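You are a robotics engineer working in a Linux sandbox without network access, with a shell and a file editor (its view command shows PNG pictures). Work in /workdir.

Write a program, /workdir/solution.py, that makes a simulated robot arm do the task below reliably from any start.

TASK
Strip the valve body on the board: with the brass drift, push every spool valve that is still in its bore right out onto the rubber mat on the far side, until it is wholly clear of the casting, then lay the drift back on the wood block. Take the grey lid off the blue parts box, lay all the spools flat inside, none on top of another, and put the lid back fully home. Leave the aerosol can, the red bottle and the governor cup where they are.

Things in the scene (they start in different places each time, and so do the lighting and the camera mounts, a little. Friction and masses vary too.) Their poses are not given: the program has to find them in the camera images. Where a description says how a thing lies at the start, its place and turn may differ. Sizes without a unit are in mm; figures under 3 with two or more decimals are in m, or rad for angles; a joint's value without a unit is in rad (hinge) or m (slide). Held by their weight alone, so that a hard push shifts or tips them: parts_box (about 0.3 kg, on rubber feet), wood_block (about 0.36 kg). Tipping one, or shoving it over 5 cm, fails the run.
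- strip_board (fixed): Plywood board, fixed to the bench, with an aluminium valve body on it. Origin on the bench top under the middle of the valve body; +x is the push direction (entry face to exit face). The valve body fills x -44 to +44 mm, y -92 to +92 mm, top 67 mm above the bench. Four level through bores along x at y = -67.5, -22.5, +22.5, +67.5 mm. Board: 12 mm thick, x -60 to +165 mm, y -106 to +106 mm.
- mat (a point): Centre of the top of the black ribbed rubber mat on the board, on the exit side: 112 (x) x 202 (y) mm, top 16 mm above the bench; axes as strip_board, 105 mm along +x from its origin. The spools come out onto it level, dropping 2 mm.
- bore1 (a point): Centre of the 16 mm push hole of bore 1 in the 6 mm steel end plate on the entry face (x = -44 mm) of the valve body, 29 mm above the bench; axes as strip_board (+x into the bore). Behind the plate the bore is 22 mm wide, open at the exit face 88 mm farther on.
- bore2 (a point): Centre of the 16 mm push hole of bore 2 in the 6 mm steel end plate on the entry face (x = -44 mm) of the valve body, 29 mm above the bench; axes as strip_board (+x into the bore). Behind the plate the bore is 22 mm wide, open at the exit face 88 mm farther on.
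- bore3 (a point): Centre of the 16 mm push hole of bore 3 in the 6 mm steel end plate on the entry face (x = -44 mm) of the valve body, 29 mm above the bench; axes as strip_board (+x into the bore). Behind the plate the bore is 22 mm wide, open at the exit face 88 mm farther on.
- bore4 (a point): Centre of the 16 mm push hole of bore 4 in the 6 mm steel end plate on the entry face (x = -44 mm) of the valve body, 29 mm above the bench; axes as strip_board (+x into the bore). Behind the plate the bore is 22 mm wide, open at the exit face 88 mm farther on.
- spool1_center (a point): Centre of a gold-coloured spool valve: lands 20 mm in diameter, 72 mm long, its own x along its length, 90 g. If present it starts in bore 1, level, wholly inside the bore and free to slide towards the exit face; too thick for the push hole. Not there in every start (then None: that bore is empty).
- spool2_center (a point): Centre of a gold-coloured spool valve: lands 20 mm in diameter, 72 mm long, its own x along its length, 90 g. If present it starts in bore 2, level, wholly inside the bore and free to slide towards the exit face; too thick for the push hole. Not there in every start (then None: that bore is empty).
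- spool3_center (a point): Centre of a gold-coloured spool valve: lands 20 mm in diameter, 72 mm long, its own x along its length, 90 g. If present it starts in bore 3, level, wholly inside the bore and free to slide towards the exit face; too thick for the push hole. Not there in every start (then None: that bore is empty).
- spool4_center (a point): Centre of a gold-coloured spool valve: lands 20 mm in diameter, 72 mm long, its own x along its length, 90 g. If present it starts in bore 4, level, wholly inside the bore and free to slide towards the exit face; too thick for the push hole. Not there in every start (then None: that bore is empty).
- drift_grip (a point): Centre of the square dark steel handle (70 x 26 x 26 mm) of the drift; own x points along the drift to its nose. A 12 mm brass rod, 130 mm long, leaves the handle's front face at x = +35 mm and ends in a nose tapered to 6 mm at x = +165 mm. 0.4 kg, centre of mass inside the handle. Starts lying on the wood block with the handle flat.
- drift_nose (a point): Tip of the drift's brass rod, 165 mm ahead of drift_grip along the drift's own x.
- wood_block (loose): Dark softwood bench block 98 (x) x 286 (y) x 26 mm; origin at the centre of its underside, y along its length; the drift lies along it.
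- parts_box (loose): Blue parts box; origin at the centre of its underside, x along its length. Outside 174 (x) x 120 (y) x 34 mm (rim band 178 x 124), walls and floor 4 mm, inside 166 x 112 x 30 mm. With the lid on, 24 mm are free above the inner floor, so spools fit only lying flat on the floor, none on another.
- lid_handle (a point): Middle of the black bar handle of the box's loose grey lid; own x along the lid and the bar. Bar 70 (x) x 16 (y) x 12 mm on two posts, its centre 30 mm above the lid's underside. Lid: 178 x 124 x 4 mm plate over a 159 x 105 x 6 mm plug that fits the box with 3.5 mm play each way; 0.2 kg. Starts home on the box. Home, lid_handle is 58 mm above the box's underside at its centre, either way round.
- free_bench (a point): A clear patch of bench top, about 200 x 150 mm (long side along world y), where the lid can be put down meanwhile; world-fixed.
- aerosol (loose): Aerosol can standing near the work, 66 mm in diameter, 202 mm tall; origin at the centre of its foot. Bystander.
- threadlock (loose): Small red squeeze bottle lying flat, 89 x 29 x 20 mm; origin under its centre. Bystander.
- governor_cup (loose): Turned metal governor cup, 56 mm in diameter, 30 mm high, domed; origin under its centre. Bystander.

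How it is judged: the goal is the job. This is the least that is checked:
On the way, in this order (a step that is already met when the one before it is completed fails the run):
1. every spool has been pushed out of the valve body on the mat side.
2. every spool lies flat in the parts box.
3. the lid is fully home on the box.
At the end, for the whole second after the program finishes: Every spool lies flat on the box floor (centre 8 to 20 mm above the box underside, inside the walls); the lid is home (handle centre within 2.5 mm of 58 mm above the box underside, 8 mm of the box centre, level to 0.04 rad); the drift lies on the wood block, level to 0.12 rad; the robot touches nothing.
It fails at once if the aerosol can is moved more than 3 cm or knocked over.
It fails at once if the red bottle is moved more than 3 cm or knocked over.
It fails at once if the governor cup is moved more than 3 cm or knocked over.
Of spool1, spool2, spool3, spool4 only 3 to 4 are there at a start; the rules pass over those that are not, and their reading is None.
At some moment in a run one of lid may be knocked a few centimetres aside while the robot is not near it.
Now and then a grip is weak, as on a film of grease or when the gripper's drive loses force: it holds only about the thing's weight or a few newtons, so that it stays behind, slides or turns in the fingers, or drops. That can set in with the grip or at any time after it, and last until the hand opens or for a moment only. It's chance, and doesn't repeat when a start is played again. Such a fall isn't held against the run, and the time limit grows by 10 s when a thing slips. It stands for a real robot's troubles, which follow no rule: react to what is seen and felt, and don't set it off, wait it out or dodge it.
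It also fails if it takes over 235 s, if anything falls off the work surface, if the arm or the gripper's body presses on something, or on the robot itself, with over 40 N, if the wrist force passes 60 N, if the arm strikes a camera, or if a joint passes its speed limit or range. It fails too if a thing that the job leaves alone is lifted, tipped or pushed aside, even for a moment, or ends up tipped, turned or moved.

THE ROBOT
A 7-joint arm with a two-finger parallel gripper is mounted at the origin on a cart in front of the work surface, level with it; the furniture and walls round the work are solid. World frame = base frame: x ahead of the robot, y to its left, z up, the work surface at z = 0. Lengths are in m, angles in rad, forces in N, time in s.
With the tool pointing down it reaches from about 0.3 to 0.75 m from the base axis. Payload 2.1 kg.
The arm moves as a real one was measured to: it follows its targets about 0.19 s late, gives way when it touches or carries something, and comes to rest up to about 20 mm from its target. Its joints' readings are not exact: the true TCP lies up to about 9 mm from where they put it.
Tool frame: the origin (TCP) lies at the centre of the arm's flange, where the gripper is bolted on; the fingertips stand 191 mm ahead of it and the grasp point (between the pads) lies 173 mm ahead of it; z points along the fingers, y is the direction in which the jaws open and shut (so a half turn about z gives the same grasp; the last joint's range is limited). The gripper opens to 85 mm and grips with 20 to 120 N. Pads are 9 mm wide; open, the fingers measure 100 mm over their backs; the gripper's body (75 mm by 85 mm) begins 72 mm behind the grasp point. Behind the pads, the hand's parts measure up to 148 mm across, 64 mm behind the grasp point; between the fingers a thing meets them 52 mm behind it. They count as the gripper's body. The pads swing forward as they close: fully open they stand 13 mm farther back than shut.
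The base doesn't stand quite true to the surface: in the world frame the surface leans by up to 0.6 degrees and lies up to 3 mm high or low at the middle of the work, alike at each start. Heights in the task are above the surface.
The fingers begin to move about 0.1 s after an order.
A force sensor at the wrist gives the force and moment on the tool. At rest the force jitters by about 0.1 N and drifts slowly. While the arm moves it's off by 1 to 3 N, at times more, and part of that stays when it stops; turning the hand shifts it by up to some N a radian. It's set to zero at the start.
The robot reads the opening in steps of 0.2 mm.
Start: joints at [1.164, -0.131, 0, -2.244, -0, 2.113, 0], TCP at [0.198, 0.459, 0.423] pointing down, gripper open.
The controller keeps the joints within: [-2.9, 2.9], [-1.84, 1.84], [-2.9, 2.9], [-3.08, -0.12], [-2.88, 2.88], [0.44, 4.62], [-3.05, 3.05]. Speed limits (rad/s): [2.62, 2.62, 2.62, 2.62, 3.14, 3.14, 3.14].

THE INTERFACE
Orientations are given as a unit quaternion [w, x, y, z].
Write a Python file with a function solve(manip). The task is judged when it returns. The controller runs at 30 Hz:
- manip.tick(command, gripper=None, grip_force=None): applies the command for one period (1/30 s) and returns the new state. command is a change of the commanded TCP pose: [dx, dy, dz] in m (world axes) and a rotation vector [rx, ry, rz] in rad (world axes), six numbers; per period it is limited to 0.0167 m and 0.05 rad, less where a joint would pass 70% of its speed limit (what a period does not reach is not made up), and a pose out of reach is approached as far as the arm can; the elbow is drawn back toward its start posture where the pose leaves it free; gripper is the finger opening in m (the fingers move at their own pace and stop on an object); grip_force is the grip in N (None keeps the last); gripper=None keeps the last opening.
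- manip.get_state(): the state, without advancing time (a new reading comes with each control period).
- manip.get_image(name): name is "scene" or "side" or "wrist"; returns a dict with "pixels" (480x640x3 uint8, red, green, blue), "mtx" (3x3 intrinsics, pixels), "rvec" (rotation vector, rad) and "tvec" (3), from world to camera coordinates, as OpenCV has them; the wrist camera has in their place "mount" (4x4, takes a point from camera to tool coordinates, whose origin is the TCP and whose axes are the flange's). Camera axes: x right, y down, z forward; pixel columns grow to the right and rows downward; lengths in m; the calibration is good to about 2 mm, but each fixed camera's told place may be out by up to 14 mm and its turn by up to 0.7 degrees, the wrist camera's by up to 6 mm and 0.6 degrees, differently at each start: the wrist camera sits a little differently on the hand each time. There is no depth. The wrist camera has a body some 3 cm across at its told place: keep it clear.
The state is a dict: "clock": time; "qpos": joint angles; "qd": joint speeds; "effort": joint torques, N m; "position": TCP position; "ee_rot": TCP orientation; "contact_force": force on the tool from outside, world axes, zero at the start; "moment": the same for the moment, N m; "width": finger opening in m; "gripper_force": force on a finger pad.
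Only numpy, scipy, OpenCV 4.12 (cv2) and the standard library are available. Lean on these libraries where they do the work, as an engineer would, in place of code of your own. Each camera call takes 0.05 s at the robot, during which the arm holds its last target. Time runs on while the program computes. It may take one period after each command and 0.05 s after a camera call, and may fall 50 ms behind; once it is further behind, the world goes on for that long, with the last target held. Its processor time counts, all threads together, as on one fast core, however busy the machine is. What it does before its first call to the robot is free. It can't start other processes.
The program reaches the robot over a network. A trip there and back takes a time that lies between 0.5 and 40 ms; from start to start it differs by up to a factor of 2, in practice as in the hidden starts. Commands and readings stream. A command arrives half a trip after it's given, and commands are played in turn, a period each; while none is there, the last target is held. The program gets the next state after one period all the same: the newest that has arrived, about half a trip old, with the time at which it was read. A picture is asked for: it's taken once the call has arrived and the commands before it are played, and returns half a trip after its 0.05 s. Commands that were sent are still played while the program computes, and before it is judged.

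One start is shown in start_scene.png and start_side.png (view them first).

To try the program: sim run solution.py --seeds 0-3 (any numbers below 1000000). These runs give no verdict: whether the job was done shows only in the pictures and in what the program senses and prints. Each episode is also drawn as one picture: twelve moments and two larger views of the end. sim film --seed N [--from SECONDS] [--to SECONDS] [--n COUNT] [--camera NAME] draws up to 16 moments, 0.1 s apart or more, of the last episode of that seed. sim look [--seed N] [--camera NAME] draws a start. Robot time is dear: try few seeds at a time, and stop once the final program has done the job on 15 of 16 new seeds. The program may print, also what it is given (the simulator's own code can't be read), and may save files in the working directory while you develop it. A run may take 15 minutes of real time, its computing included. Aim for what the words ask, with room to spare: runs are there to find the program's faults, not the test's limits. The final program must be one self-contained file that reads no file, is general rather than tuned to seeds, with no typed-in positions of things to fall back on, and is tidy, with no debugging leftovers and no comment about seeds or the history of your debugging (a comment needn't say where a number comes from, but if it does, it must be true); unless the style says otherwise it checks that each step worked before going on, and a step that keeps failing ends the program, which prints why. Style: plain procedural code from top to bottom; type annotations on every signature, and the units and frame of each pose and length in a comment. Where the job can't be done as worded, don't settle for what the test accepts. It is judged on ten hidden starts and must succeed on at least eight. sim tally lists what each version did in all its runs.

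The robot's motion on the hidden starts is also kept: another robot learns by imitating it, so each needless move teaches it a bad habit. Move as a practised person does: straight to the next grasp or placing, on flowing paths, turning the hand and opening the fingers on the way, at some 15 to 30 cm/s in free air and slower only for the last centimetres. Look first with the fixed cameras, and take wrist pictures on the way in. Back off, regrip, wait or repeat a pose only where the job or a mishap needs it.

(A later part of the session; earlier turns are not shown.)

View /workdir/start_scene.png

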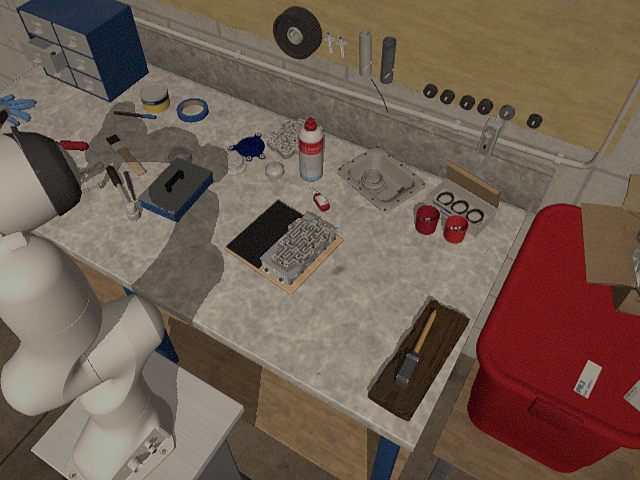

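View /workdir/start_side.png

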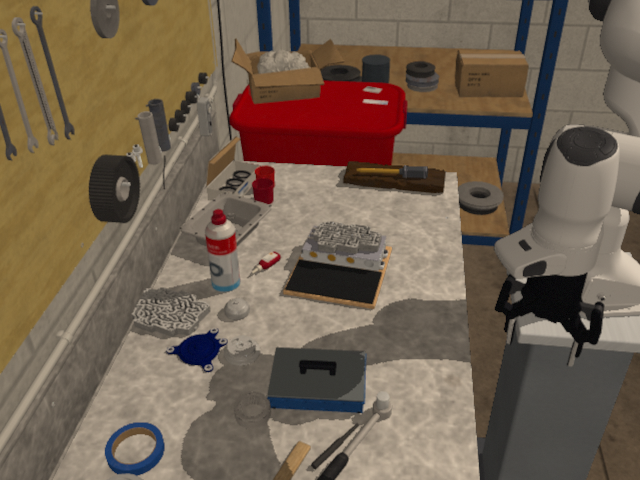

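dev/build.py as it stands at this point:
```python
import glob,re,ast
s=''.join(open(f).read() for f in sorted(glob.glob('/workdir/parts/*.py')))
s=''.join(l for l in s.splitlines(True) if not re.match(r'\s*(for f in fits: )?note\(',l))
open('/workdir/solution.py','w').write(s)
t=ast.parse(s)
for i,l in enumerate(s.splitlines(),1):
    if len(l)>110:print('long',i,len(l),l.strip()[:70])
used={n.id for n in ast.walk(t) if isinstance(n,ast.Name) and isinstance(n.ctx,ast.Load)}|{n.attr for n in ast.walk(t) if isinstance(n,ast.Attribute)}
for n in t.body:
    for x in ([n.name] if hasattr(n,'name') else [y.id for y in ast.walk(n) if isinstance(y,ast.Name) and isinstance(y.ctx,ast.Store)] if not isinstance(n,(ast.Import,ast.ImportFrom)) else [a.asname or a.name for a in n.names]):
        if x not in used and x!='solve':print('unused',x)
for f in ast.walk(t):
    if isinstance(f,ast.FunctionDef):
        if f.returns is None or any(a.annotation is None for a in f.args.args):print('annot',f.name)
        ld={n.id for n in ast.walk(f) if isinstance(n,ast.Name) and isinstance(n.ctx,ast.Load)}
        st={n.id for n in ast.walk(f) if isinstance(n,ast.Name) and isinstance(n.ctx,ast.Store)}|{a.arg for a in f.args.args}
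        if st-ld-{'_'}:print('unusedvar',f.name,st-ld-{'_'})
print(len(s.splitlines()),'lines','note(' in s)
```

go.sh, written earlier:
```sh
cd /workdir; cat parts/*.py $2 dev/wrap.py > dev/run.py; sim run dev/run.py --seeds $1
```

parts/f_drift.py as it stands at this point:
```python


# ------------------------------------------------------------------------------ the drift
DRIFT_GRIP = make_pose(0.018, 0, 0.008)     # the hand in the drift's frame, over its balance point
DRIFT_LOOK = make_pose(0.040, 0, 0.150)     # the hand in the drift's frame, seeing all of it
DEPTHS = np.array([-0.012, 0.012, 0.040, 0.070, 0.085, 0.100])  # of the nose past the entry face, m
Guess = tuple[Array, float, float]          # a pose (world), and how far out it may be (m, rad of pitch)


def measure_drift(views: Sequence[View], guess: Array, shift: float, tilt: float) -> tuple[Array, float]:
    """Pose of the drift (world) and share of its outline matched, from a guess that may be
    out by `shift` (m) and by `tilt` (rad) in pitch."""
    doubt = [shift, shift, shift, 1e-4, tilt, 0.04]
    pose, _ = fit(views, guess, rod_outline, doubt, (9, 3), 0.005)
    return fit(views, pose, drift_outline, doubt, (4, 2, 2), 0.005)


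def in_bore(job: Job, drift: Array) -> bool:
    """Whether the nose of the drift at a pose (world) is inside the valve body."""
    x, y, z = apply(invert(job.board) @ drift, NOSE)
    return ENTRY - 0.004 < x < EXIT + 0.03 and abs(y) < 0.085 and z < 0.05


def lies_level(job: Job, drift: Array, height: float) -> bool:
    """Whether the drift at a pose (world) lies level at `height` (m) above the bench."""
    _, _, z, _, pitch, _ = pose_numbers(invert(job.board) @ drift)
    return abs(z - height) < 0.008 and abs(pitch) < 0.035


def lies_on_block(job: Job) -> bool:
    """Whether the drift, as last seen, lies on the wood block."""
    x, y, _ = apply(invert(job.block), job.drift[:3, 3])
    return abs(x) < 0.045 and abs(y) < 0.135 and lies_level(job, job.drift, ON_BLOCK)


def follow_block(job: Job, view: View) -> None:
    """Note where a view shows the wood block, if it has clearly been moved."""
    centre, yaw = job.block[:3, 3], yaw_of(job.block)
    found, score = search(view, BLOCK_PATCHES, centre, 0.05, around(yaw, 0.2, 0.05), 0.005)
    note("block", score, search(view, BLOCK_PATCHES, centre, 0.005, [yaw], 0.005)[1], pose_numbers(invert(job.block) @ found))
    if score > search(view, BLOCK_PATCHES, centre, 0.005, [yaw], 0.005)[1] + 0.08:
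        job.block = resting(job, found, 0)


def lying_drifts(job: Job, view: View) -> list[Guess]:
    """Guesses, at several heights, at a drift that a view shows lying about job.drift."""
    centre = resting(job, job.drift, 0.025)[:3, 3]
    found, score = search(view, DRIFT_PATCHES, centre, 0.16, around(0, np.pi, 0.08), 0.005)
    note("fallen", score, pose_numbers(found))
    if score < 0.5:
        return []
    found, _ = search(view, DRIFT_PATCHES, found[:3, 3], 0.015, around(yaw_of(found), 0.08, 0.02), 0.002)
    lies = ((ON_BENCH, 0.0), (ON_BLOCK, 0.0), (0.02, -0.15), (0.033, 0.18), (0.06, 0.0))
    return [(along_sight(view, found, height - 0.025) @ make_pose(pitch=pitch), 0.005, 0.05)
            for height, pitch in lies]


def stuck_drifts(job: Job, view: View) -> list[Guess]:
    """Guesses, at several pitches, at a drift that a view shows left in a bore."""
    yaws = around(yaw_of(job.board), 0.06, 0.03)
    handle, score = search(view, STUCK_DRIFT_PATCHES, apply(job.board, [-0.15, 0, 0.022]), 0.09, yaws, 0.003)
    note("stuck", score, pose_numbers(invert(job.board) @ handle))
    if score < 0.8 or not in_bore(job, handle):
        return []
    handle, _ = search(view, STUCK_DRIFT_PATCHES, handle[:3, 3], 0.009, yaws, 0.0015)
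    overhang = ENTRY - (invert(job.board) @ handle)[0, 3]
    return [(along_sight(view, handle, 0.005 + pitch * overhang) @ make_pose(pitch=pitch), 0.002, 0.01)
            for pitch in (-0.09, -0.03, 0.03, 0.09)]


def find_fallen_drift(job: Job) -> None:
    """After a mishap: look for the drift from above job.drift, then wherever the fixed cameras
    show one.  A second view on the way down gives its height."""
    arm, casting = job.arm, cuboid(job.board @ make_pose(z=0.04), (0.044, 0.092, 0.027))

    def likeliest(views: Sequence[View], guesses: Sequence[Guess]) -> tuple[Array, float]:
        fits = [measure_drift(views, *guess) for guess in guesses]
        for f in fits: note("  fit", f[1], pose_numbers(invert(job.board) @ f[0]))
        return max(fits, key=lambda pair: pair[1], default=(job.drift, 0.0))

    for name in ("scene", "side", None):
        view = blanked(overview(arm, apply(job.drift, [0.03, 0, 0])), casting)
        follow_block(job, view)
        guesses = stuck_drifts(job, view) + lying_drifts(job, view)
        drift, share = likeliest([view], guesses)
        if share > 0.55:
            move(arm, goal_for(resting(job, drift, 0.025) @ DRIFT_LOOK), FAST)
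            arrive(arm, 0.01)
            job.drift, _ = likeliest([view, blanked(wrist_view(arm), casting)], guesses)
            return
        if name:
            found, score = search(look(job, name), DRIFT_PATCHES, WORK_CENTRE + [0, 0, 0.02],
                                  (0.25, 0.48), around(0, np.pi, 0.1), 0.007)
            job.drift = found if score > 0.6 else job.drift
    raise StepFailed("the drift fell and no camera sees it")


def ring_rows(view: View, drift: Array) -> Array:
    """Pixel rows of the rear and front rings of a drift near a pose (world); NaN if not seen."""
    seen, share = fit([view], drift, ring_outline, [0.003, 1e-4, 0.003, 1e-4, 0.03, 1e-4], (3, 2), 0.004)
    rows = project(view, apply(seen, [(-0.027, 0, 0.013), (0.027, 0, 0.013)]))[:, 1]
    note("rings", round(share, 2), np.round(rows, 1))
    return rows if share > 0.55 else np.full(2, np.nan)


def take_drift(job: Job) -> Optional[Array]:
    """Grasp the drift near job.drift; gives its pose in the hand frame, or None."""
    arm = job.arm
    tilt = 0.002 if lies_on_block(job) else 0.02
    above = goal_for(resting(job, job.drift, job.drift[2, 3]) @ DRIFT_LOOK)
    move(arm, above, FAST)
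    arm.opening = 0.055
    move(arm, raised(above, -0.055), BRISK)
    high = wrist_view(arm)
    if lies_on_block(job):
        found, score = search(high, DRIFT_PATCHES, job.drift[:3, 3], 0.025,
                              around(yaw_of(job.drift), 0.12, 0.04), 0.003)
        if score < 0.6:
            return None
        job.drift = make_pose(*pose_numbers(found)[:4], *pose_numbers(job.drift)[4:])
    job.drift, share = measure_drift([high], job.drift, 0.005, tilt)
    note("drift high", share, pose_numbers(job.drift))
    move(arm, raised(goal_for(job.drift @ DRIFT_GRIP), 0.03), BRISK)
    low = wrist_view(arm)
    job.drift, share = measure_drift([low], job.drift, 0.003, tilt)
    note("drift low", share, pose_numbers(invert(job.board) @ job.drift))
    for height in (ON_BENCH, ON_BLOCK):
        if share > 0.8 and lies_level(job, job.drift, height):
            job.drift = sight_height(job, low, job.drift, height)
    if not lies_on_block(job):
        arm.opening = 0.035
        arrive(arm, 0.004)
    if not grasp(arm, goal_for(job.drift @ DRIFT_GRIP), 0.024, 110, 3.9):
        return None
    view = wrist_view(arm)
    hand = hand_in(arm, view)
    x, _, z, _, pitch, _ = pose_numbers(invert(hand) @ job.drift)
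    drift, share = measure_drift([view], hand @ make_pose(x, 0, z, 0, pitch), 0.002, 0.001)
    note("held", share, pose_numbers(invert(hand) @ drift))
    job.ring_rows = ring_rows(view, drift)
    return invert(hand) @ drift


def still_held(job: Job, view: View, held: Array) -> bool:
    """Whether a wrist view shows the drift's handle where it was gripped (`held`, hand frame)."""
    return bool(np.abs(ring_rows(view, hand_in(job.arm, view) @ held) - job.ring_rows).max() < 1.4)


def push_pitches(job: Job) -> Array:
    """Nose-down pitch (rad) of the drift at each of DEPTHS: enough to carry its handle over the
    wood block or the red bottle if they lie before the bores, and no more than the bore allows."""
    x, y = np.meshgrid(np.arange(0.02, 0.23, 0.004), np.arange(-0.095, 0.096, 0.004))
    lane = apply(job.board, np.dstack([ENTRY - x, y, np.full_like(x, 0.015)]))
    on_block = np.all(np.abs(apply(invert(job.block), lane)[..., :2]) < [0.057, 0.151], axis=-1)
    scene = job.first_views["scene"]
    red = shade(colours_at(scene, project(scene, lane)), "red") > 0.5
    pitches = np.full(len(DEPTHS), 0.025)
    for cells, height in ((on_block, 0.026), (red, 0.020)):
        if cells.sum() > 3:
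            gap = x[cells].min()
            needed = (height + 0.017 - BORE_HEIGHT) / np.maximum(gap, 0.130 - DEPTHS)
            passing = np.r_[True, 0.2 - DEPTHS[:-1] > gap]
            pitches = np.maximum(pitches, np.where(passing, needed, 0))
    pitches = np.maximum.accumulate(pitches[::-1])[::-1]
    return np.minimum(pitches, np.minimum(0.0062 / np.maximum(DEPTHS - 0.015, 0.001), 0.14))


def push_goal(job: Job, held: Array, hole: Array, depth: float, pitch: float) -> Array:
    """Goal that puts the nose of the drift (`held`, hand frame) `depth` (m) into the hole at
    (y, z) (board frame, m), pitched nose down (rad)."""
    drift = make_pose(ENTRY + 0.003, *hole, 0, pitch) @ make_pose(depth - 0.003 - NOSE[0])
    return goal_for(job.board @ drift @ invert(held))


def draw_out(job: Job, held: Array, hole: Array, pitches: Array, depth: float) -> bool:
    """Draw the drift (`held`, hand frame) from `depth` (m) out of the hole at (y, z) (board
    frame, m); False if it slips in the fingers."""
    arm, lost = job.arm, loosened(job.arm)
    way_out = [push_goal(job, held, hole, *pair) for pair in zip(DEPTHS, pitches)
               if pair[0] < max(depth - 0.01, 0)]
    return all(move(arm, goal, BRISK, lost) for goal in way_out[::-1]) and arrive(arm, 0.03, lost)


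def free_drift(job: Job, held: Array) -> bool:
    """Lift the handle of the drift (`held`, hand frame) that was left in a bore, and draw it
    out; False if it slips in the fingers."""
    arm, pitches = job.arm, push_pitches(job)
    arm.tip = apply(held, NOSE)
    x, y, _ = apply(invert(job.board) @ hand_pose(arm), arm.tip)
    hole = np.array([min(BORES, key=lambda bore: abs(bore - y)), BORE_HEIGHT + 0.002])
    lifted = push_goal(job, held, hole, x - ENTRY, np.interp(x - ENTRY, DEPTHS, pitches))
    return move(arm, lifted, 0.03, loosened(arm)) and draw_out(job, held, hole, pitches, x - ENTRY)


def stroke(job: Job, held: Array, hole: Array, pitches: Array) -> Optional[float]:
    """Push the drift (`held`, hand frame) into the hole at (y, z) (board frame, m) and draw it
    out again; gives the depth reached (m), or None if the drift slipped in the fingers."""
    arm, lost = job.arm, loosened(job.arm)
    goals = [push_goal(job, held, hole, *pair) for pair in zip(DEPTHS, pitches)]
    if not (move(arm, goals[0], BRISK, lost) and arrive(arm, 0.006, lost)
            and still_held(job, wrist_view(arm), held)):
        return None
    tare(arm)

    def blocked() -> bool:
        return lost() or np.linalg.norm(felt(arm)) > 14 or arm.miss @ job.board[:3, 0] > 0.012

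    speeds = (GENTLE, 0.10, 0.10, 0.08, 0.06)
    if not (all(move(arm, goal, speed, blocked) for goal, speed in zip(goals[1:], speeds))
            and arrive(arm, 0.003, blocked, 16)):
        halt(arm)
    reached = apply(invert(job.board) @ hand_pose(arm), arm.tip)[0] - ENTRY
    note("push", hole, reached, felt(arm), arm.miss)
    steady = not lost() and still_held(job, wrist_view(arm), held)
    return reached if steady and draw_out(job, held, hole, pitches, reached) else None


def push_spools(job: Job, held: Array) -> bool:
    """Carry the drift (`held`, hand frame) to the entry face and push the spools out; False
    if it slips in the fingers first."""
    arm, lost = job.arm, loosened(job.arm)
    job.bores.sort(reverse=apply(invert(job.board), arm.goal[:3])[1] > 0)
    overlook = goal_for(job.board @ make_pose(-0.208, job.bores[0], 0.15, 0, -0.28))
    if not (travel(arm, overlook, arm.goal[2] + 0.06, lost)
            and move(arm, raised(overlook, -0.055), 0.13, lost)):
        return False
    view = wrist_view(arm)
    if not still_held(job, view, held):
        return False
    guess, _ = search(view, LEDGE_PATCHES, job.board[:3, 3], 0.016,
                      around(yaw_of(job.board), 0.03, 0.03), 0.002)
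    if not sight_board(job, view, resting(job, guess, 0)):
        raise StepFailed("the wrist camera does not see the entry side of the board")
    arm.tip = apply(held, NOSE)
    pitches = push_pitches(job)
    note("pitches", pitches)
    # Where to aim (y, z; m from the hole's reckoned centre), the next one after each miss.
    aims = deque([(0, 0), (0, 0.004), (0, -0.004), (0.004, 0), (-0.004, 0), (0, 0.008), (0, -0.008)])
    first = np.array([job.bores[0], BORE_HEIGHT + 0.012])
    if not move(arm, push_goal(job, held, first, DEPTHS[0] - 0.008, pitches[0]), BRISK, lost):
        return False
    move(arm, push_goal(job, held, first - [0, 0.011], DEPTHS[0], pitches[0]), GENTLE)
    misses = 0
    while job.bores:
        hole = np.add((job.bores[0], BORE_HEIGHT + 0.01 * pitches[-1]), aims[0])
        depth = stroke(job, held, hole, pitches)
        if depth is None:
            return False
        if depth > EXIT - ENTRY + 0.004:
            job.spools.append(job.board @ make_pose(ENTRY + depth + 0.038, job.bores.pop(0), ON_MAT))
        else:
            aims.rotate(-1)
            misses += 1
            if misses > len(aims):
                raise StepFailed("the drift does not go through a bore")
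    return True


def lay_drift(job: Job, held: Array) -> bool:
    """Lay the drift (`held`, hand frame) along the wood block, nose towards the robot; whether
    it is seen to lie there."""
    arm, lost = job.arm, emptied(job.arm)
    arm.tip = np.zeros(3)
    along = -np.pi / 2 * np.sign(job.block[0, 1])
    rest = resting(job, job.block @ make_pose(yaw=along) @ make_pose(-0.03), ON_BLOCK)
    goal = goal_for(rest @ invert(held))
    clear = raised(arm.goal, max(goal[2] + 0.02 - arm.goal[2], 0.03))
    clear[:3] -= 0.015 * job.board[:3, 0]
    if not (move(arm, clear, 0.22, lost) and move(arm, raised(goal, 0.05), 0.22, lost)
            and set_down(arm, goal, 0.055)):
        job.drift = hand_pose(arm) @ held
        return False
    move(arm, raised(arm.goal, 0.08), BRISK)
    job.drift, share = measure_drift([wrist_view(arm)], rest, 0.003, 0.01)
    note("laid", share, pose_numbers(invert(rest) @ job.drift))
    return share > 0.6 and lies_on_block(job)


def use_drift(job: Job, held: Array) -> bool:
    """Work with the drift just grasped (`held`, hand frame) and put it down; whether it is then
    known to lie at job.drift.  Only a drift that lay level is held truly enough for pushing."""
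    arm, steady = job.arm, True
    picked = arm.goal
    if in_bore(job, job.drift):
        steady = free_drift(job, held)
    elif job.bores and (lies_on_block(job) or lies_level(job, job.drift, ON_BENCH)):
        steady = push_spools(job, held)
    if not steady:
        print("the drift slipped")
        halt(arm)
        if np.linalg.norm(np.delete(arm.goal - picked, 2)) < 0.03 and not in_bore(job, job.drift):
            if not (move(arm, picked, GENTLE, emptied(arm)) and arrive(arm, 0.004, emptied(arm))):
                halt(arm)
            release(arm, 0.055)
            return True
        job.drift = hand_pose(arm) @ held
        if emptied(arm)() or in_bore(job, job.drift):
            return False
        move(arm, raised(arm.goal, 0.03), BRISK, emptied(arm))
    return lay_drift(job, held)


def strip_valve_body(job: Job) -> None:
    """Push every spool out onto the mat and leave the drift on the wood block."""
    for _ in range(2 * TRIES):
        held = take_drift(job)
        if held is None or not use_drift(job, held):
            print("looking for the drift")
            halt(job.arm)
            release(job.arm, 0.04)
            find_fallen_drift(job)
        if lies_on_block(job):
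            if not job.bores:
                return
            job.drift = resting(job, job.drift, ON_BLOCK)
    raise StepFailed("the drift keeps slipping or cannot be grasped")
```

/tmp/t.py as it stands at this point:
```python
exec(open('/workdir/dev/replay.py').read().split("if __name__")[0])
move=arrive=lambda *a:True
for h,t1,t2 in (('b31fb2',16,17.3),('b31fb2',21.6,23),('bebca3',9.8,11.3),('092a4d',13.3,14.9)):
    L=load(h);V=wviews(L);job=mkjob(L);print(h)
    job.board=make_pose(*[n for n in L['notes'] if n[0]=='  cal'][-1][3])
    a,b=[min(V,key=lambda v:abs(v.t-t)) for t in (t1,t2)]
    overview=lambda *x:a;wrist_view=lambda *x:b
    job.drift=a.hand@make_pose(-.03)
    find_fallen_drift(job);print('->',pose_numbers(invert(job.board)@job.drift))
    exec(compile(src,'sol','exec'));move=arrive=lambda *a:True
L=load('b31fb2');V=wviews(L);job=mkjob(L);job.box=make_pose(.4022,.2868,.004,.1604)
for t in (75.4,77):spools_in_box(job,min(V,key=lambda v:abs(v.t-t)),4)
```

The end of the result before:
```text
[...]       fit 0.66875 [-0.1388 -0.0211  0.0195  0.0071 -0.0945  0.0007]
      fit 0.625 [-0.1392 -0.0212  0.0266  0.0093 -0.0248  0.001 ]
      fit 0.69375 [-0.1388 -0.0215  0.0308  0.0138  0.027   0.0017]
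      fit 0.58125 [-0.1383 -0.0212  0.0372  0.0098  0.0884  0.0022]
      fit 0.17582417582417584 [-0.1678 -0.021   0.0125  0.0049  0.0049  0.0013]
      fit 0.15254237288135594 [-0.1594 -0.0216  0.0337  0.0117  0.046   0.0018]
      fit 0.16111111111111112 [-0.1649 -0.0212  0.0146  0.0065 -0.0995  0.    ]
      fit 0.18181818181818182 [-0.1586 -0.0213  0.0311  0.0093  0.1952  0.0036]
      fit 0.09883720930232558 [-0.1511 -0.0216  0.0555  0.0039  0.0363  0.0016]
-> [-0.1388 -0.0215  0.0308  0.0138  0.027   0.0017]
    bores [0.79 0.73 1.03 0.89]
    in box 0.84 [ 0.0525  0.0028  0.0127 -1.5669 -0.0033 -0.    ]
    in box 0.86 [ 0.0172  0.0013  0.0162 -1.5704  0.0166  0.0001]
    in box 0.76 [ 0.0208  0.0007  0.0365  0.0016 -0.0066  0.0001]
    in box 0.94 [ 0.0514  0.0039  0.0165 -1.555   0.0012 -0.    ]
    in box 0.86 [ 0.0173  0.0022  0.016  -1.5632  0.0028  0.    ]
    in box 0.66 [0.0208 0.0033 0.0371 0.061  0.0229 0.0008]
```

```bash
cd /workdir; export OPENBLAS_NUM_THREADS=1; python3 - <<'E'
exec(open('dev/ed.py').read())
ed('f_drift.py','make_pose(pitch=pitch), 0.005, 0.05)\n','make_pose(pitch=pitch), 0.004,\n             0.05 if pitch else 0.004) ',
'             0.05 if pitch else 0.004)             for height','             0.05 if pitch else 0.004) for height',
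'''    """Guesses, at several pitches, at a drift that a view shows left in a bore."""''','''    """Guesses at a drift that a view shows left in a bore: its handle has sunk towards the bench,
    or onto what lies before the bores."""''',
'''    return [(along_sight(view, handle, 0.005 + pitch * overhang) @ make_pose(pitch=pitch), 0.002, 0.01)
            for pitch in (-0.09, -0.03, 0.03, 0.09)]''','''    carried = np.interp(NOSE[0] - overhang, DEPTHS, push_pitches(job))
    return [(along_sight(view, handle, 0.005 + pitch * overhang) @ make_pose(pitch=pitch), 0.002, 0.01)
            for pitch in ([-0.09, carried - 0.025] if carried > 0.04 else [-0.09])]''',
'''        return max(fits, key=lambda pair: pair[1], default=(job.drift, 0.0))
''','''        flat = [any(lies_level(job, pose, height) for height in (ON_BENCH, ON_BLOCK)) for pose, _ in fits]
        merits = [share + 0.12 * bonus for (_, share), bonus in zip(fits, flat)]
        return fits[np.argmax(merits)] if fits else (job.drift, 0.0)
''')
E
python3 /tmp/t.py | grep -v 'block\|bores\|in box'; python3 dev/build.py
```

```text
b31fb2
    stuck 1.4546945095062256 [-0.2194  0.0391  0.0224  0.03    0.0051  0.002 ]
    fallen 0.959189236164093 [ 0.5961 -0.1938  0.0264  1.7384  0.      0.    ]
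      fit 0.8389830508474576 [-0.2168  0.0389  0.0383  0.0196  0.0027  0.0019]
      fit 0.847457627118644 [-0.2167  0.0388  0.0386  0.0207  0.0054  0.0019]
      fit 0.8220338983050848 [-0.2166  0.0389  0.0275  0.0198 -0.127   0.0019]
      fit 0.8050847457627118 [-0.2166  0.0377  0.0396  0.0229  0.0192  0.0018]
      fit 0.5588235294117647 [-0.2125  0.0388  0.0526  0.0216  0.0046  0.0019]
      fit 0.6949152542372882 [-0.2164  0.039   0.0302  0.0201  0.0034  0.0019]
      fit 0.8686440677966102 [-0.221   0.0388  0.0148  0.0217  0.0065  0.0019]
      fit 0.597457627118644 [-0.2168  0.0391  0.0227  0.0196 -0.1145  0.002 ]
      fit 0.6694915254237288 [-0.2167  0.0387  0.0301  0.0225 -0.0124  0.0029]
      fit 0.5211864406779662 [-0.2169  0.0392  0.039   0.0177  0.0078  0.0019]
-> [-0.221   0.0388  0.0148  0.0217  0.0065  0.0019]
b31fb2
    stuck 1.4235291481018066 [-0.2209  0.0485  0.0225  0.06    0.005   0.0021]
    fallen 0.9174752831459045 [ 0.589  -0.1962  0.0264  1.8184  0.      0.    ]
      fit 0.8728813559322034 [-0.2233  0.0481  0.0181  0.082   0.0038  0.0022]
      fit 0.6101694915254238 [-0.2195  0.0465  0.0369  0.0845  0.0058  0.0022]
      fit 0.8898305084745762 [-0.2235  0.0486  0.0157  0.077  -0.0252  0.0024]
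      fit 0.8220338983050848 [-0.2216  0.0475  0.0342  0.0879  0.1277  0.0034]
      fit 0.6101694915254238 [-0.2156  0.0459  0.0493  0.0841  0.0054  0.0022]
      fit 0.8220338983050848 [-0.2237  0.0477  0.0153  0.0834  0.0025  0.0022]
      fit 0.5636363636363636 [-0.2154  0.0465  0.0479  0.0845  0.0032  0.0022]
      fit 0.8220338983050848 [-0.2237  0.0477  0.0146  0.0834 -0.0109  0.002 ]
      fit 0.6779661016949152 [-0.2224  0.0471  0.026   0.0895  0.096   0.0037]
      fit 0.4318181818181818 [-0.217   0.0464  0.0489  0.0844  0.0056  0.0022]
-> [-0.2237  0.0477  0.0153  0.0834  0.0025  0.0022]
bebca3
    stuck 0.8489018678665161 [-0.2152  0.0295  0.0223  0.06    0.0054 -0.0012]
    fallen 1.1550679206848145 [ 0.4811 -0.2172  0.0251  1.9784  0.      0.    ]
      fit 0.7542372881355932 [-0.2022  0.0313  0.0014  0.5096  0.0076  0.0013]
      fit 0.6610169491525424 [-0.2001  0.0352  0.042   0.5182  0.0046  0.0013]
      fit 0.7966101694915254 [-0.2023  0.0319  0.0117  0.5063  0.0705  0.0017]
      fit 0.9745762711864406 [-0.2021  0.0335  0.0353  0.5054  0.1824 -0.0012]
      fit 0.45098039215686275 [-0.2003  0.0346  0.0567  0.5105  0.0055  0.0013]
      fit 0.6567796610169492 [-0.2047  0.0306  0.0107  0.509   0.0051  0.0013]
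      fit 0.5550847457627118 [-0.1991  0.0344  0.0398  0.511   0.0041  0.0013]
      fit 0.6610169491525424 [-0.2038  0.0308  0.0182  0.5105  0.0683  0.002 ]
      fit 0.885593220338983 [-0.2018  0.0329  0.0349  0.5041  0.1895 -0.0016]
      fit 0.37727272727272726 [-0.197   0.0361  0.0531  0.5112  0.0062  0.0013]
-> [-0.2018  0.0329  0.0349  0.5041  0.1895 -0.0016]
092a4d
    stuck 1.5518728494644165 [-0.1396 -0.0224  0.022   0.06    0.0011  0.0014]
    fallen 0.8339457511901855 [ 0.5476 -0.232   0.0245  1.4184  0.      0.    ]
      fit 0.85 [-0.1391 -0.0206  0.0164  0.0042 -0.0906  0.0009]
      fit 0.2 [-0.166  -0.0208  0.0118  0.0059  0.0013  0.0013]
      fit 0.14772727272727273 [-0.1591 -0.0208  0.0377  0.0009  0.0013  0.0013]
      fit 0.17391304347826086 [-0.1653 -0.0209  0.0184  0.0052 -0.125   0.0001]
      fit 0.20454545454545456 [-0.1587 -0.0208  0.0313  0.0057  0.2007  0.0029]
      fit 0.12790697674418605 [-0.1534 -0.0201  0.0598  0.0043  0.0012  0.0013]
      fit 0.66875 [-0.1388 -0.0211  0.0195  0.0071 -0.0945  0.0007]
      fit 0.17582417582417584 [-0.1678 -0.021   0.0125  0.0052  0.0012  0.0013]
      fit 0.13068181818181818 [-0.1596 -0.0209  0.0356  0.0042  0.0015  0.0013]
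      fit 0.16111111111111112 [-0.1651 -0.0213  0.0165  0.0078 -0.0981 -0.0001]
      fit 0.17613636363636365 [-0.1586 -0.0213  0.0315  0.0084  0.1988  0.0035]
      fit 0.13953488372093023 [-0.1532 -0.0202  0.0609  0.0043  0.0015  0.0013]
-> [-0.1388 -0.0211  0.0195  0.0071 -0.0945  0.0007]
unusedvar pad_outline {'_eye'}
unusedvar ring_outline {'_eye'}
1749 lines False
```

```bash
cd /workdir; sim run solution.py --seeds 200-203; sim tally | tail -2
```

```text
seed 200: ran (82.6 s, 6.28 s of it while the program computed)
  peaks (forces smoothed over 0.04 s; joint_speed as a share of its limit): {'wrist_N': 18.97, 'joint_speed': 0.25}
  printed:
    looking for the drift
    looking for the drift
    looking for the drift
    looking for the drift
    looking for the drift
    looking for the drift
    looking for the drift
    looking for the drift
    looking for the drift
    stopped: the drift keeps slipping or cannot be grasped
seed 201: ran (67.82 s, 1.14 s of it while the program computed)
  peaks (forces smoothed over 0.04 s; joint_speed as a share of its limit): {'wrist_N': 12.41, 'joint_speed': 0.4}
  printed:
    the drift slipped
    the lid slipped; looking for it
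    done: 3 spools boxed, lid home, drift on its block
seed 202: ran (69.41 s, 1.04 s of it while the program computed)
  peaks (forces smoothed over 0.04 s; joint_speed as a share of its limit): {'wrist_N': 15.66, 'joint_speed': 0.42}
  printed:
    done: 4 spools boxed, lid home, drift on its block
seed 203: ran (67.93 s, 1.2 s of it while the program computed)
  peaks (forces smoothed over 0.04 s; joint_speed as a share of its limit): {'wrist_N': 8.37, 'joint_speed': 0.37}
  printed:
    the lid slipped; looking for it
    done: 3 spools boxed, lid home, drift on its block
seed 200 drawn, picture: /workdir/pics/film_31_200.png
seed 201 drawn, picture: /workdir/pics/film_31_201.png
seed 202 drawn, picture: /workdir/pics/film_31_202.png
seed 203 drawn, picture: /workdir/pics/film_31_203.png
4 run
version 15, dev/run.py: 1 runs, on seeds 127; peak wrist force 13 N, highest fall 19 mm, largest shift of a thing to be left alone 0 mm
version 16, solution.py as it stands: 4 runs, on seeds 200-203; peak wrist force 19 N, highest fall 0 mm, largest shift of a thing to be left alone 0 mm
```

View /workdir/pics/film_31_200.png

```bash
cd /workdir; cat > /tmp/h.py <<'E'
TRIES=1
E
bash dev/go.sh 200 /tmp/h.py | cut -c1-200
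```

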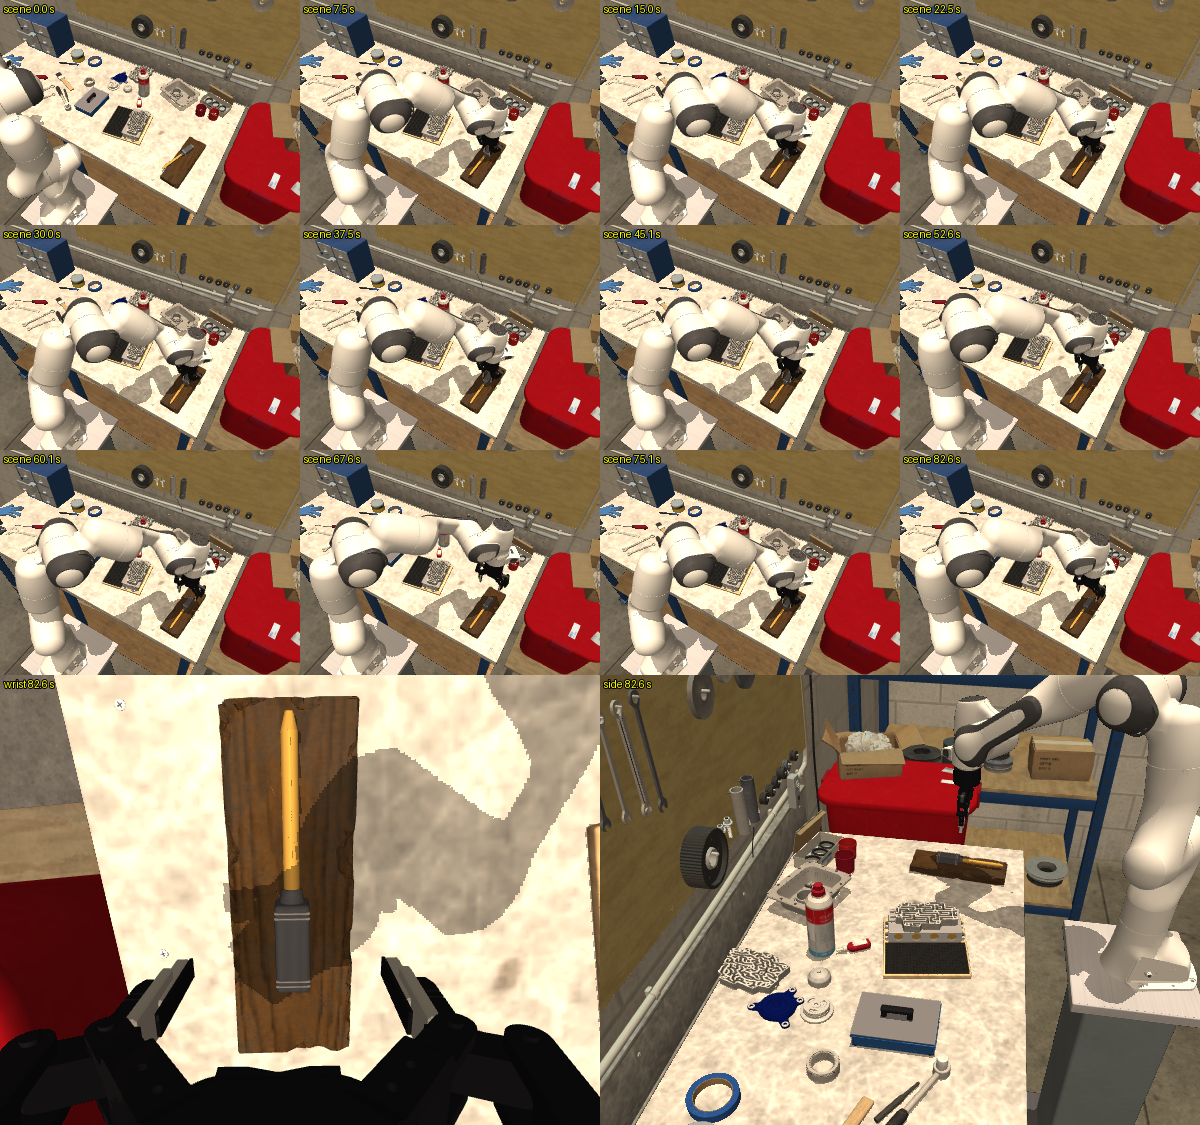

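```text
seed 200: ran (21.75 s, 1.74 s of it while the program computed)
  peaks (forces smoothed over 0.04 s; joint_speed as a share of its limit): {'wrist_N': 17.68, 'joint_speed': 0.25}
  printed:
    0 bores [1.03 1.03 0.88 1.08]
    3.4 sight 0.92 [-8.9976 -5.3189 -7.5419 22.5597  1.2645  4.2637]
    3.4   cal 0.8 [ 0.     -0.0052  0.0009  0.0056 -0.0011 -0.      0.0003] [ 0.5356 -0.0299 -0.0018  1.7609  0.0004 -0.0007]
    3.6 sight 0.66 [-1.8701  6.6313 -1.7569  2.9049  0.947   0.419 ]
    3.6   cal 2.8 [ 0.     -0.0074  0.0007  0.005   0.0083 -0.0023  0.0076] [ 0.5294 -0.0292 -0.0024  1.7493  0.0004 -0.0012]
    4.5 drift high 0.9491525423728814 [ 0.5113 -0.3477  0.0457  2.7828  0.0015 -0.0003]
    4.9 drift low 0.9152542372881356 [-0.3083  0.0731  0.0483  1.039   0.0008 -0.    ]
    6.5 grasp 0.021744000000000003 [0.1384 0.9595 1.074 ]
    6.5 held 0.9240506329113924 [-0.0183  0.0002 -0.0076 -0.0078 -0.0008  0.    ]
    6.5 rings 1.0 [426.1 307.5]
    8.2 stopped [-0.3382  0.5215  7.6911] 0.01184486244286076
    8.2 down [ 1.0457  1.0437 10.8449] [-0.3382  0.5215  7.6911]
    9.1 laid 0.3645833333333333 [ 0.0029 -0.0009  0.0074 -0.0087 -0.0083  0.    ]
    looking for the drift
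    10.7 block 0.8380002975463867 0.8380002975463867 [-0.0053  0.0046  0.     -0.     -0.0001  0.0012]
    10.7 stuck 0.4988791346549988 [-0.1692  0.0797  0.0221 -0.06   -0.0003  0.0012]
    10.7 fallen 1.3453338146209717 [ 0.4963 -0.3544  0.0226  3.0984  0.      0.    ]
    10.7   fit 0.5169491525423728 [-0.3192  0.0852  0.0182  1.3111 -0.0015 -0.0001]
    10.7   fit 0.9322033898305084 [-0.3164  0.0928  0.0511  1.31   -0.0019 -0.0001]
    10.7   fit 0.8389830508474576 [-0.3166  0.0931  0.0397  1.3075 -0.1353  0.0002]
    10.7   fit 0.7288135593220338 [-0.3178  0.0888  0.0414  1.312   0.1165  0.0004]
    10.7   fit 0.9322033898305084 [-0.3164  0.0929  0.0515  1.3099  0.     -0.0001]
    12.1   fit 0.3686440677966102 [-0.3186  0.0845  0.0182  1.3132 -0.0017 -0.0001]
    12.1   fit 0.8220338983050848 [-0.3161  0.0921  0.0493  1.3077 -0.0003 -0.0001]
    12.1   fit 0.5677966101694916 [-0.317   0.0923  0.0378  1.3026 -0.1427  0.0011]
    12.1   fit 0.5677966101694916 [-0.318   0.0884  0.0417  1.3086  0.1377 -0.0001]
    12.1   fit 0.7330508474576272 [-0.3164  0.0928  0.0511  1.3033  0.0001 -0.0001]
    12.8 drift high 0.9830508474576272 [ 0.4947 -0.3558  0.0483  3.0618  0.0037  0.    ]
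    13.2 drift low 0.9322033898305084 [-0.3151  0.0916  0.0495  1.3133  0.007  -0.0001]
    14.9 grasp 0.021593 [ 0.0539 -0.0677  1.2339]
    14.9 held 0.975 [-0.0184  0.0001 -0.0086  0.0036  0.0012  0.    ]
    14.9 rings 1.0 [424.  306.6]
    16.3 stopped [-1.6558  0.5679  2.9967] 0.011882235960221761
    16.3 down [-1.127  -1.5214 10.8822] [-1.6558  0.5679  2.9967]
    17.2 laid 0.54 [-0.0009  0.0016  0.0067  0.0009 -0.0158 -0.    ]
    looking for the drift
    18.9 block 0.8408295512199402 0.8408295512199402 [-0.0053  0.0046  0.     -0.     -0.0001  0.0012]
    18.9 stuck 0.5075618028640747 [-0.1726  0.0772  0.0221 -0.06   -0.0003  0.0012]
    18.9 fallen 1.343421220779419 [ 0.4899 -0.3572  0.0226  3.0984  0.      0.    ]
    18.9   fit 0.5847457627118644 [-0.3213  0.089   0.0195  1.3133 -0.0014 -0.0001]
    18.9   fit 0.9661016949152542 [-0.3186  0.0954  0.051   1.3149 -0.002  -0.0001]
    18.9   fit 0.8813559322033898 [-0.3188  0.0957  0.0386  1.3112 -0.1405 -0.0004]
    18.9   fit 0.8050847457627118 [-0.3199  0.0919  0.0417  1.3168  0.1192  0.0012]
    18.9   fit 0.8050847457627118 [-0.3168  0.0985  0.0703  1.3159 -0.0021 -0.0001]
    20.2   fit 0.3050847457627119 [-0.3209  0.0885  0.0185  1.3153 -0.0013 -0.0001]
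    20.2   fit 0.8220338983050848 [-0.3182  0.095   0.0497  1.314  -0.0008 -0.0001]
    20.2   fit 0.6652542372881356 [-0.3183  0.095   0.0374  1.3123 -0.151  -0.0006]
    20.2   fit 0.652542372881356 [-0.3195  0.0943  0.048   1.3053  0.0422 -0.0002]
    20.2   fit 0.538135593220339 [-0.317   0.0986  0.064   1.3152 -0.0023 -0.0001]
    stopped: the drift keeps slipping or cannot be grasped
    log 6fb5b2
seed 200 drawn, picture: /workdir/pics/film_32_200.png
1 run
```

```bash
cd /workdir; export OPENBLAS_NUM_THREADS=1; cat > /tmp/t.py <<'E'
exec(open('/workdir/dev/replay.py').read().split("if __name__")[0])
ims=[]
for h in ('6fb5b2','b31fb2'):
  L=load(h);V,m=rawviews(L);job=mkjob(L);print(pose_numbers(m),pose_numbers(L['ims'][2][1]['mount']))
  for u in V[1:3]:
    v=u;g,_=search(v,BOARD_PATCHES,job.board[:3,3],.04,around(yaw_of(job.board),.06,.03),.004)
    p,s=fit([v],g,board_outline,[.006]*3+[.01,.01,.04],(11,3,2),.005);print(s,pose_numbers(p),v.speed)
    c=(project(v,apply(p,[.09,0,0]))*4).astype(int)
    im=dots(draw(v,[],4,1),v,p,board_outline,4);im=np.pad(im,((500,500),(500,500),(0,0)));ims.append(im[c[1]:c[1]+1000,c[0]:c[0]+1000])
sheet(ims,2)
E
python3 /tmp/t.py
```

View /workdir/pics/m.png

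```text
    bores [1.03 1.03 0.88 1.08]
[-0.078  -0.0052  0.0185 -1.5678  0.0036 -0.2836] [-0.0801 -0.0044  0.0189 -1.5717  0.0006 -0.2824]
0.92 [ 0.5307 -0.032  -0.0075  1.761   0.0013  0.0043] 0.2651655959505378
0.6363636363636364 [ 0.5243 -0.034  -0.0079  1.7627  0.0034  0.0022] 0.2713365101467024
    bores [0.79 0.73 1.03 0.89]
[-0.081  -0.005   0.0179 -1.5708  0.0054 -0.2841] [-0.0801 -0.0043  0.0189 -1.5717  0.0006 -0.2824]
0.9479166666666666 [ 0.6078  0.0166 -0.0022  1.7442  0.0008  0.0025] 0.265387240208747
0.8253968253968254 [ 0.6016  0.0145  0.0037  1.7512  0.0005 -0.0009] 0.2698167550610699
```

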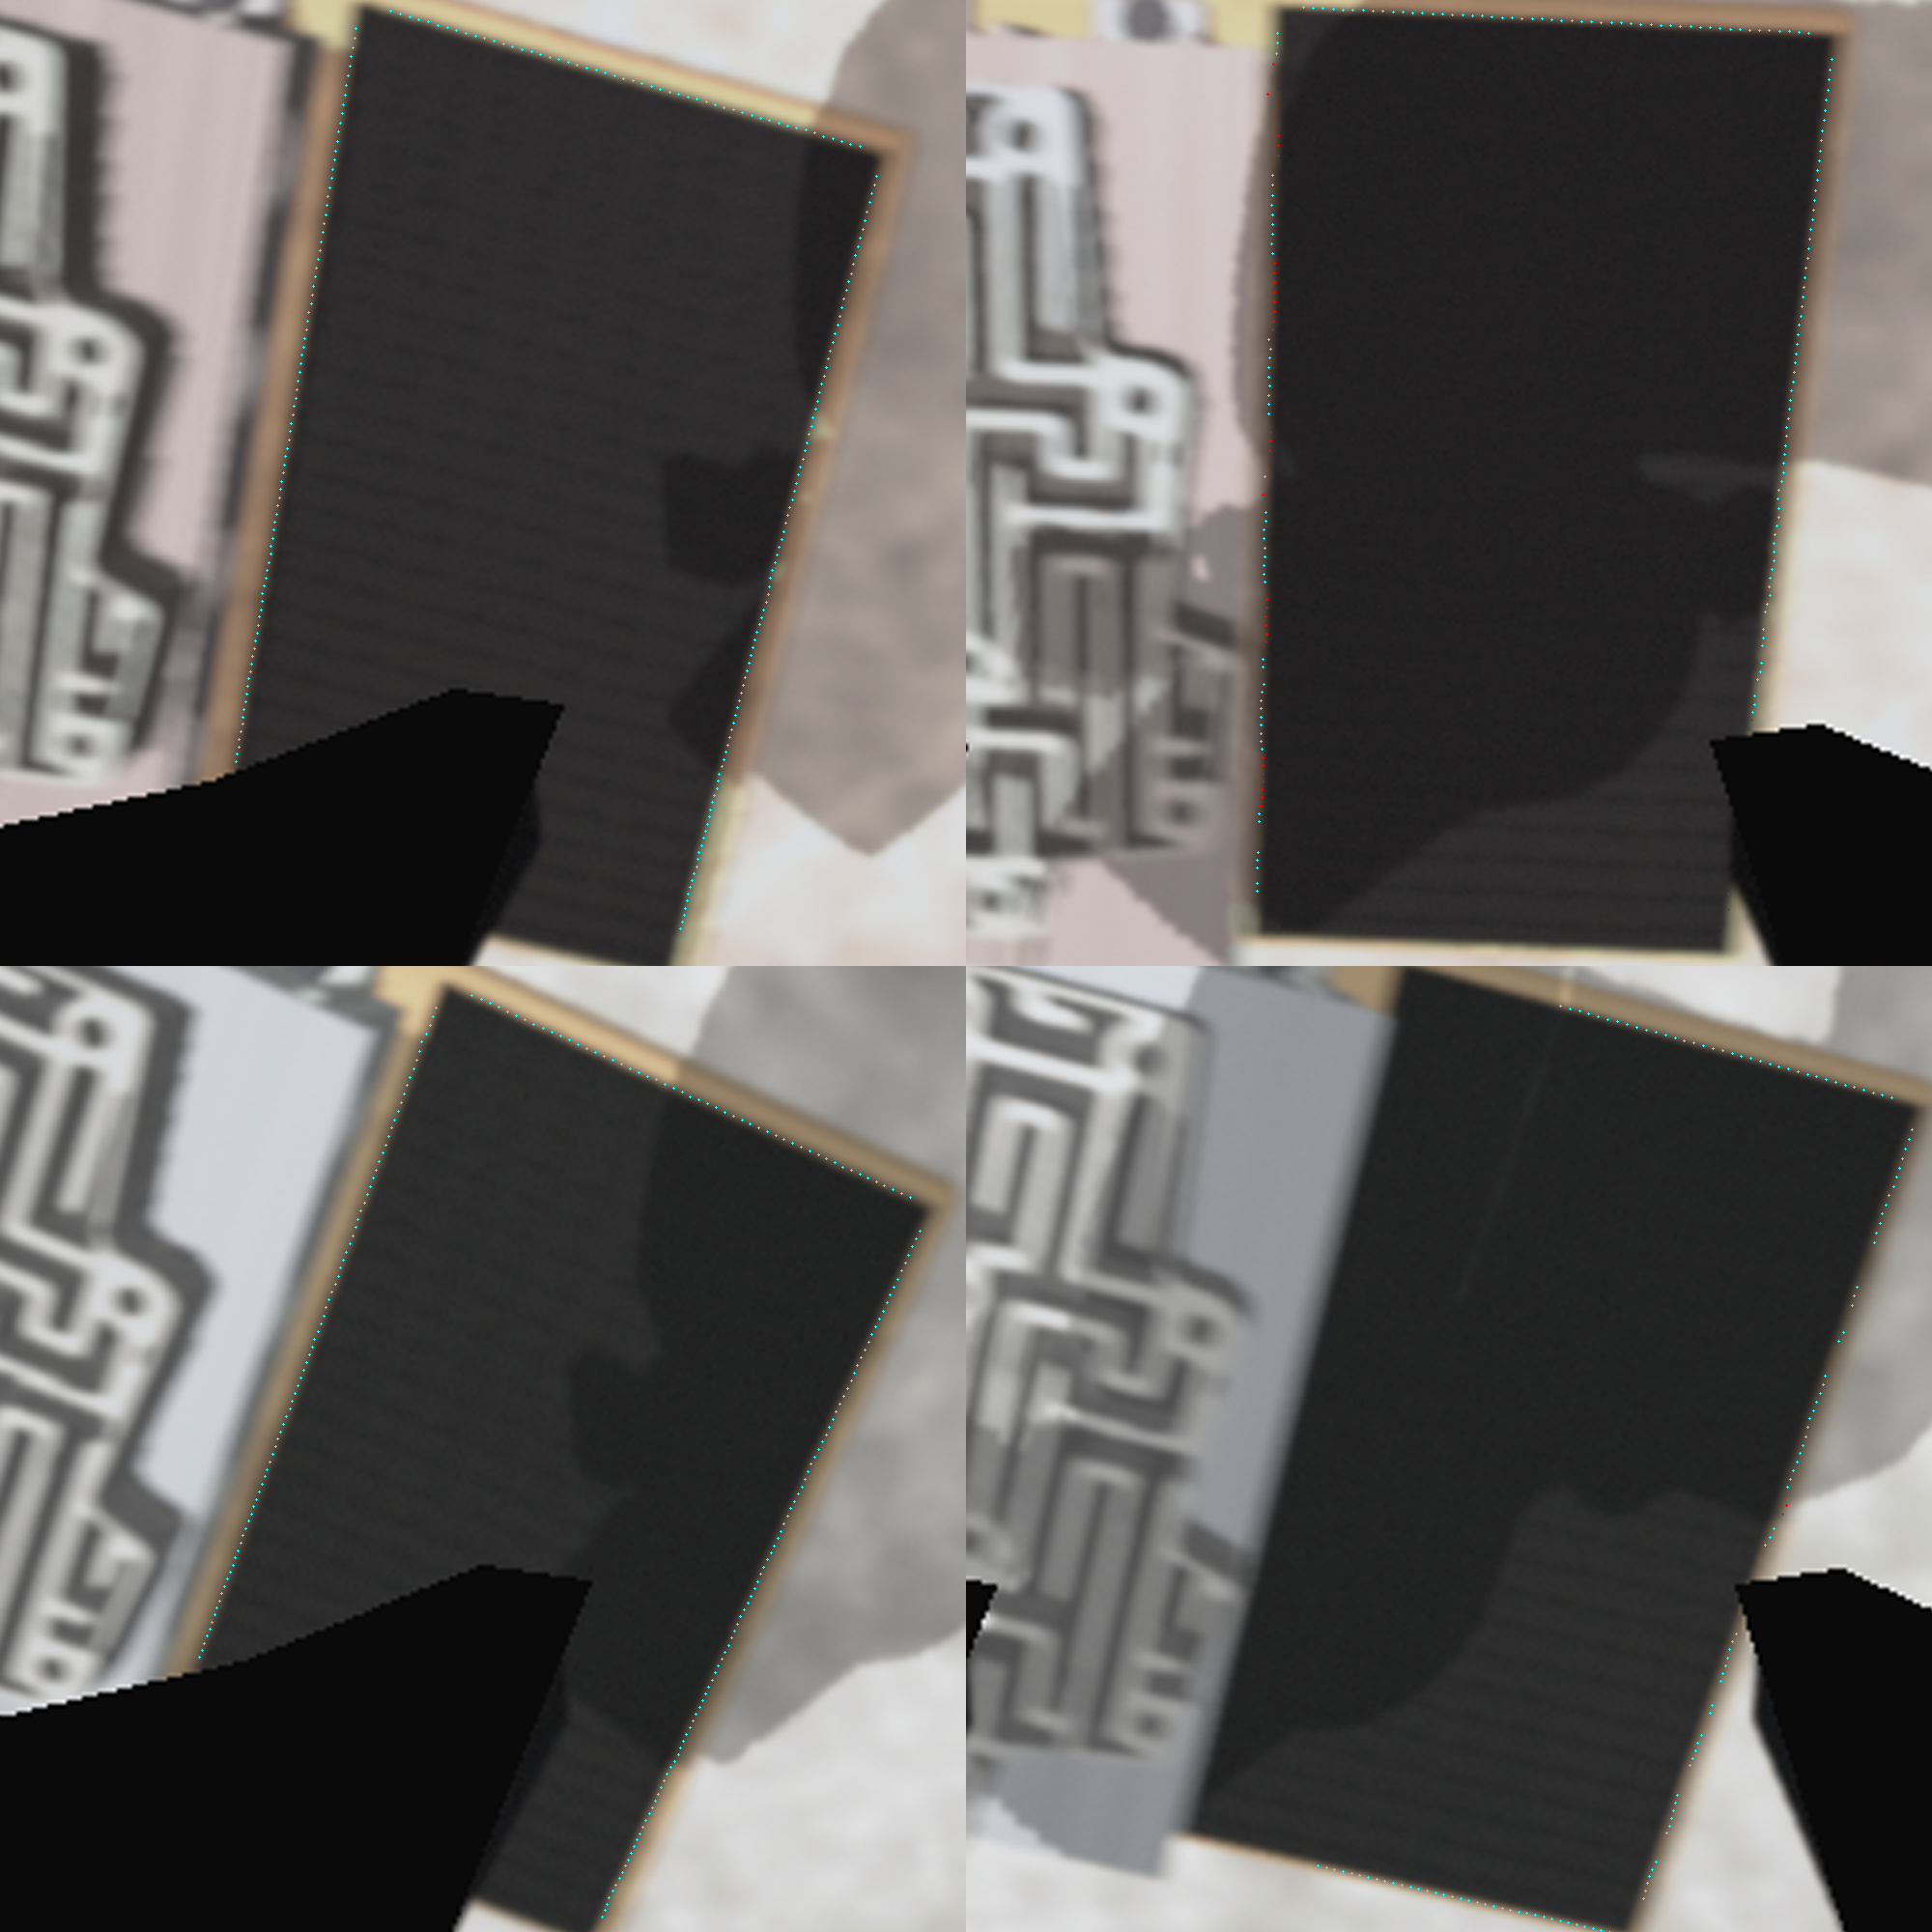

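```bash
cd /workdir; export OPENBLAS_NUM_THREADS=1; cat > /tmp/t.py <<'E'
exec(open('/workdir/dev/replay.py').read().split("if __name__")[0])
def note(*a):pass
sh0=shade
def shade(c,n):
    return -np.maximum(c.mean(-1),0)**G/(G*.5**(G-1)) if n=='darkness' else sh0(c,n)
G=1
for h in '6fb5b2 b31fb2 8f37d5 b1feb7 cd2bca de199a bebca3 f6c592'.split():
  G=1;L=load(h);V,m=rawviews(L);job=mkjob(L);o=[]
  for G in (1,1.5,2.2):
   for v in V[1:3]:
    g,_=search(v,BOARD_PATCHES,job.board[:3,3],.04,around(yaw_of(job.board),.06,.03),.004)
    p,s=fit([v],g,board_outline,[.006]*3+[.01,.01,.04],(11,3,3,2),.005);o.append(f'{p[2,3]*1e3:5.1f}({s:.2f})')
   o.append('|')
  print(h,*o)
E
python3 /tmp/t.py
```

```text
6fb5b2  -7.5(0.92)  -8.0(0.67) |  -5.6(0.92)  -5.9(0.62) |  -2.6(0.76)   4.1(0.56) |
b31fb2  -2.2(0.95)   3.7(0.81) |   0.1(0.94)   4.4(0.68) |   3.9(0.84)   5.4(0.75) |
8f37d5   3.6(0.96)   2.9(0.97) |   4.5(0.99)   3.6(0.97) |   5.4(0.99)   4.4(0.94) |
b1feb7   3.2(1.00)   2.2(0.96) |   4.1(0.99)   2.9(0.96) |   5.2(0.99)   3.8(0.96) |
cd2bca   2.0(0.96)   1.8(1.00) |   3.0(0.97)   2.8(1.00) |   4.1(0.97)   3.9(1.00) |
de199a   2.9(0.98)   3.0(0.95) |   4.0(0.98)   3.9(0.94) |   5.2(1.00)   4.9(0.97) |
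bebca3   2.3(1.00)   3.9(1.00) |   3.2(0.99)   4.6(1.00) |   4.3(0.99)   5.4(0.98) |
f6c592   3.9(0.78)   3.3(1.00) |   5.2(0.82)   4.2(1.00) |   6.8(0.88)   5.2(1.00) |
```

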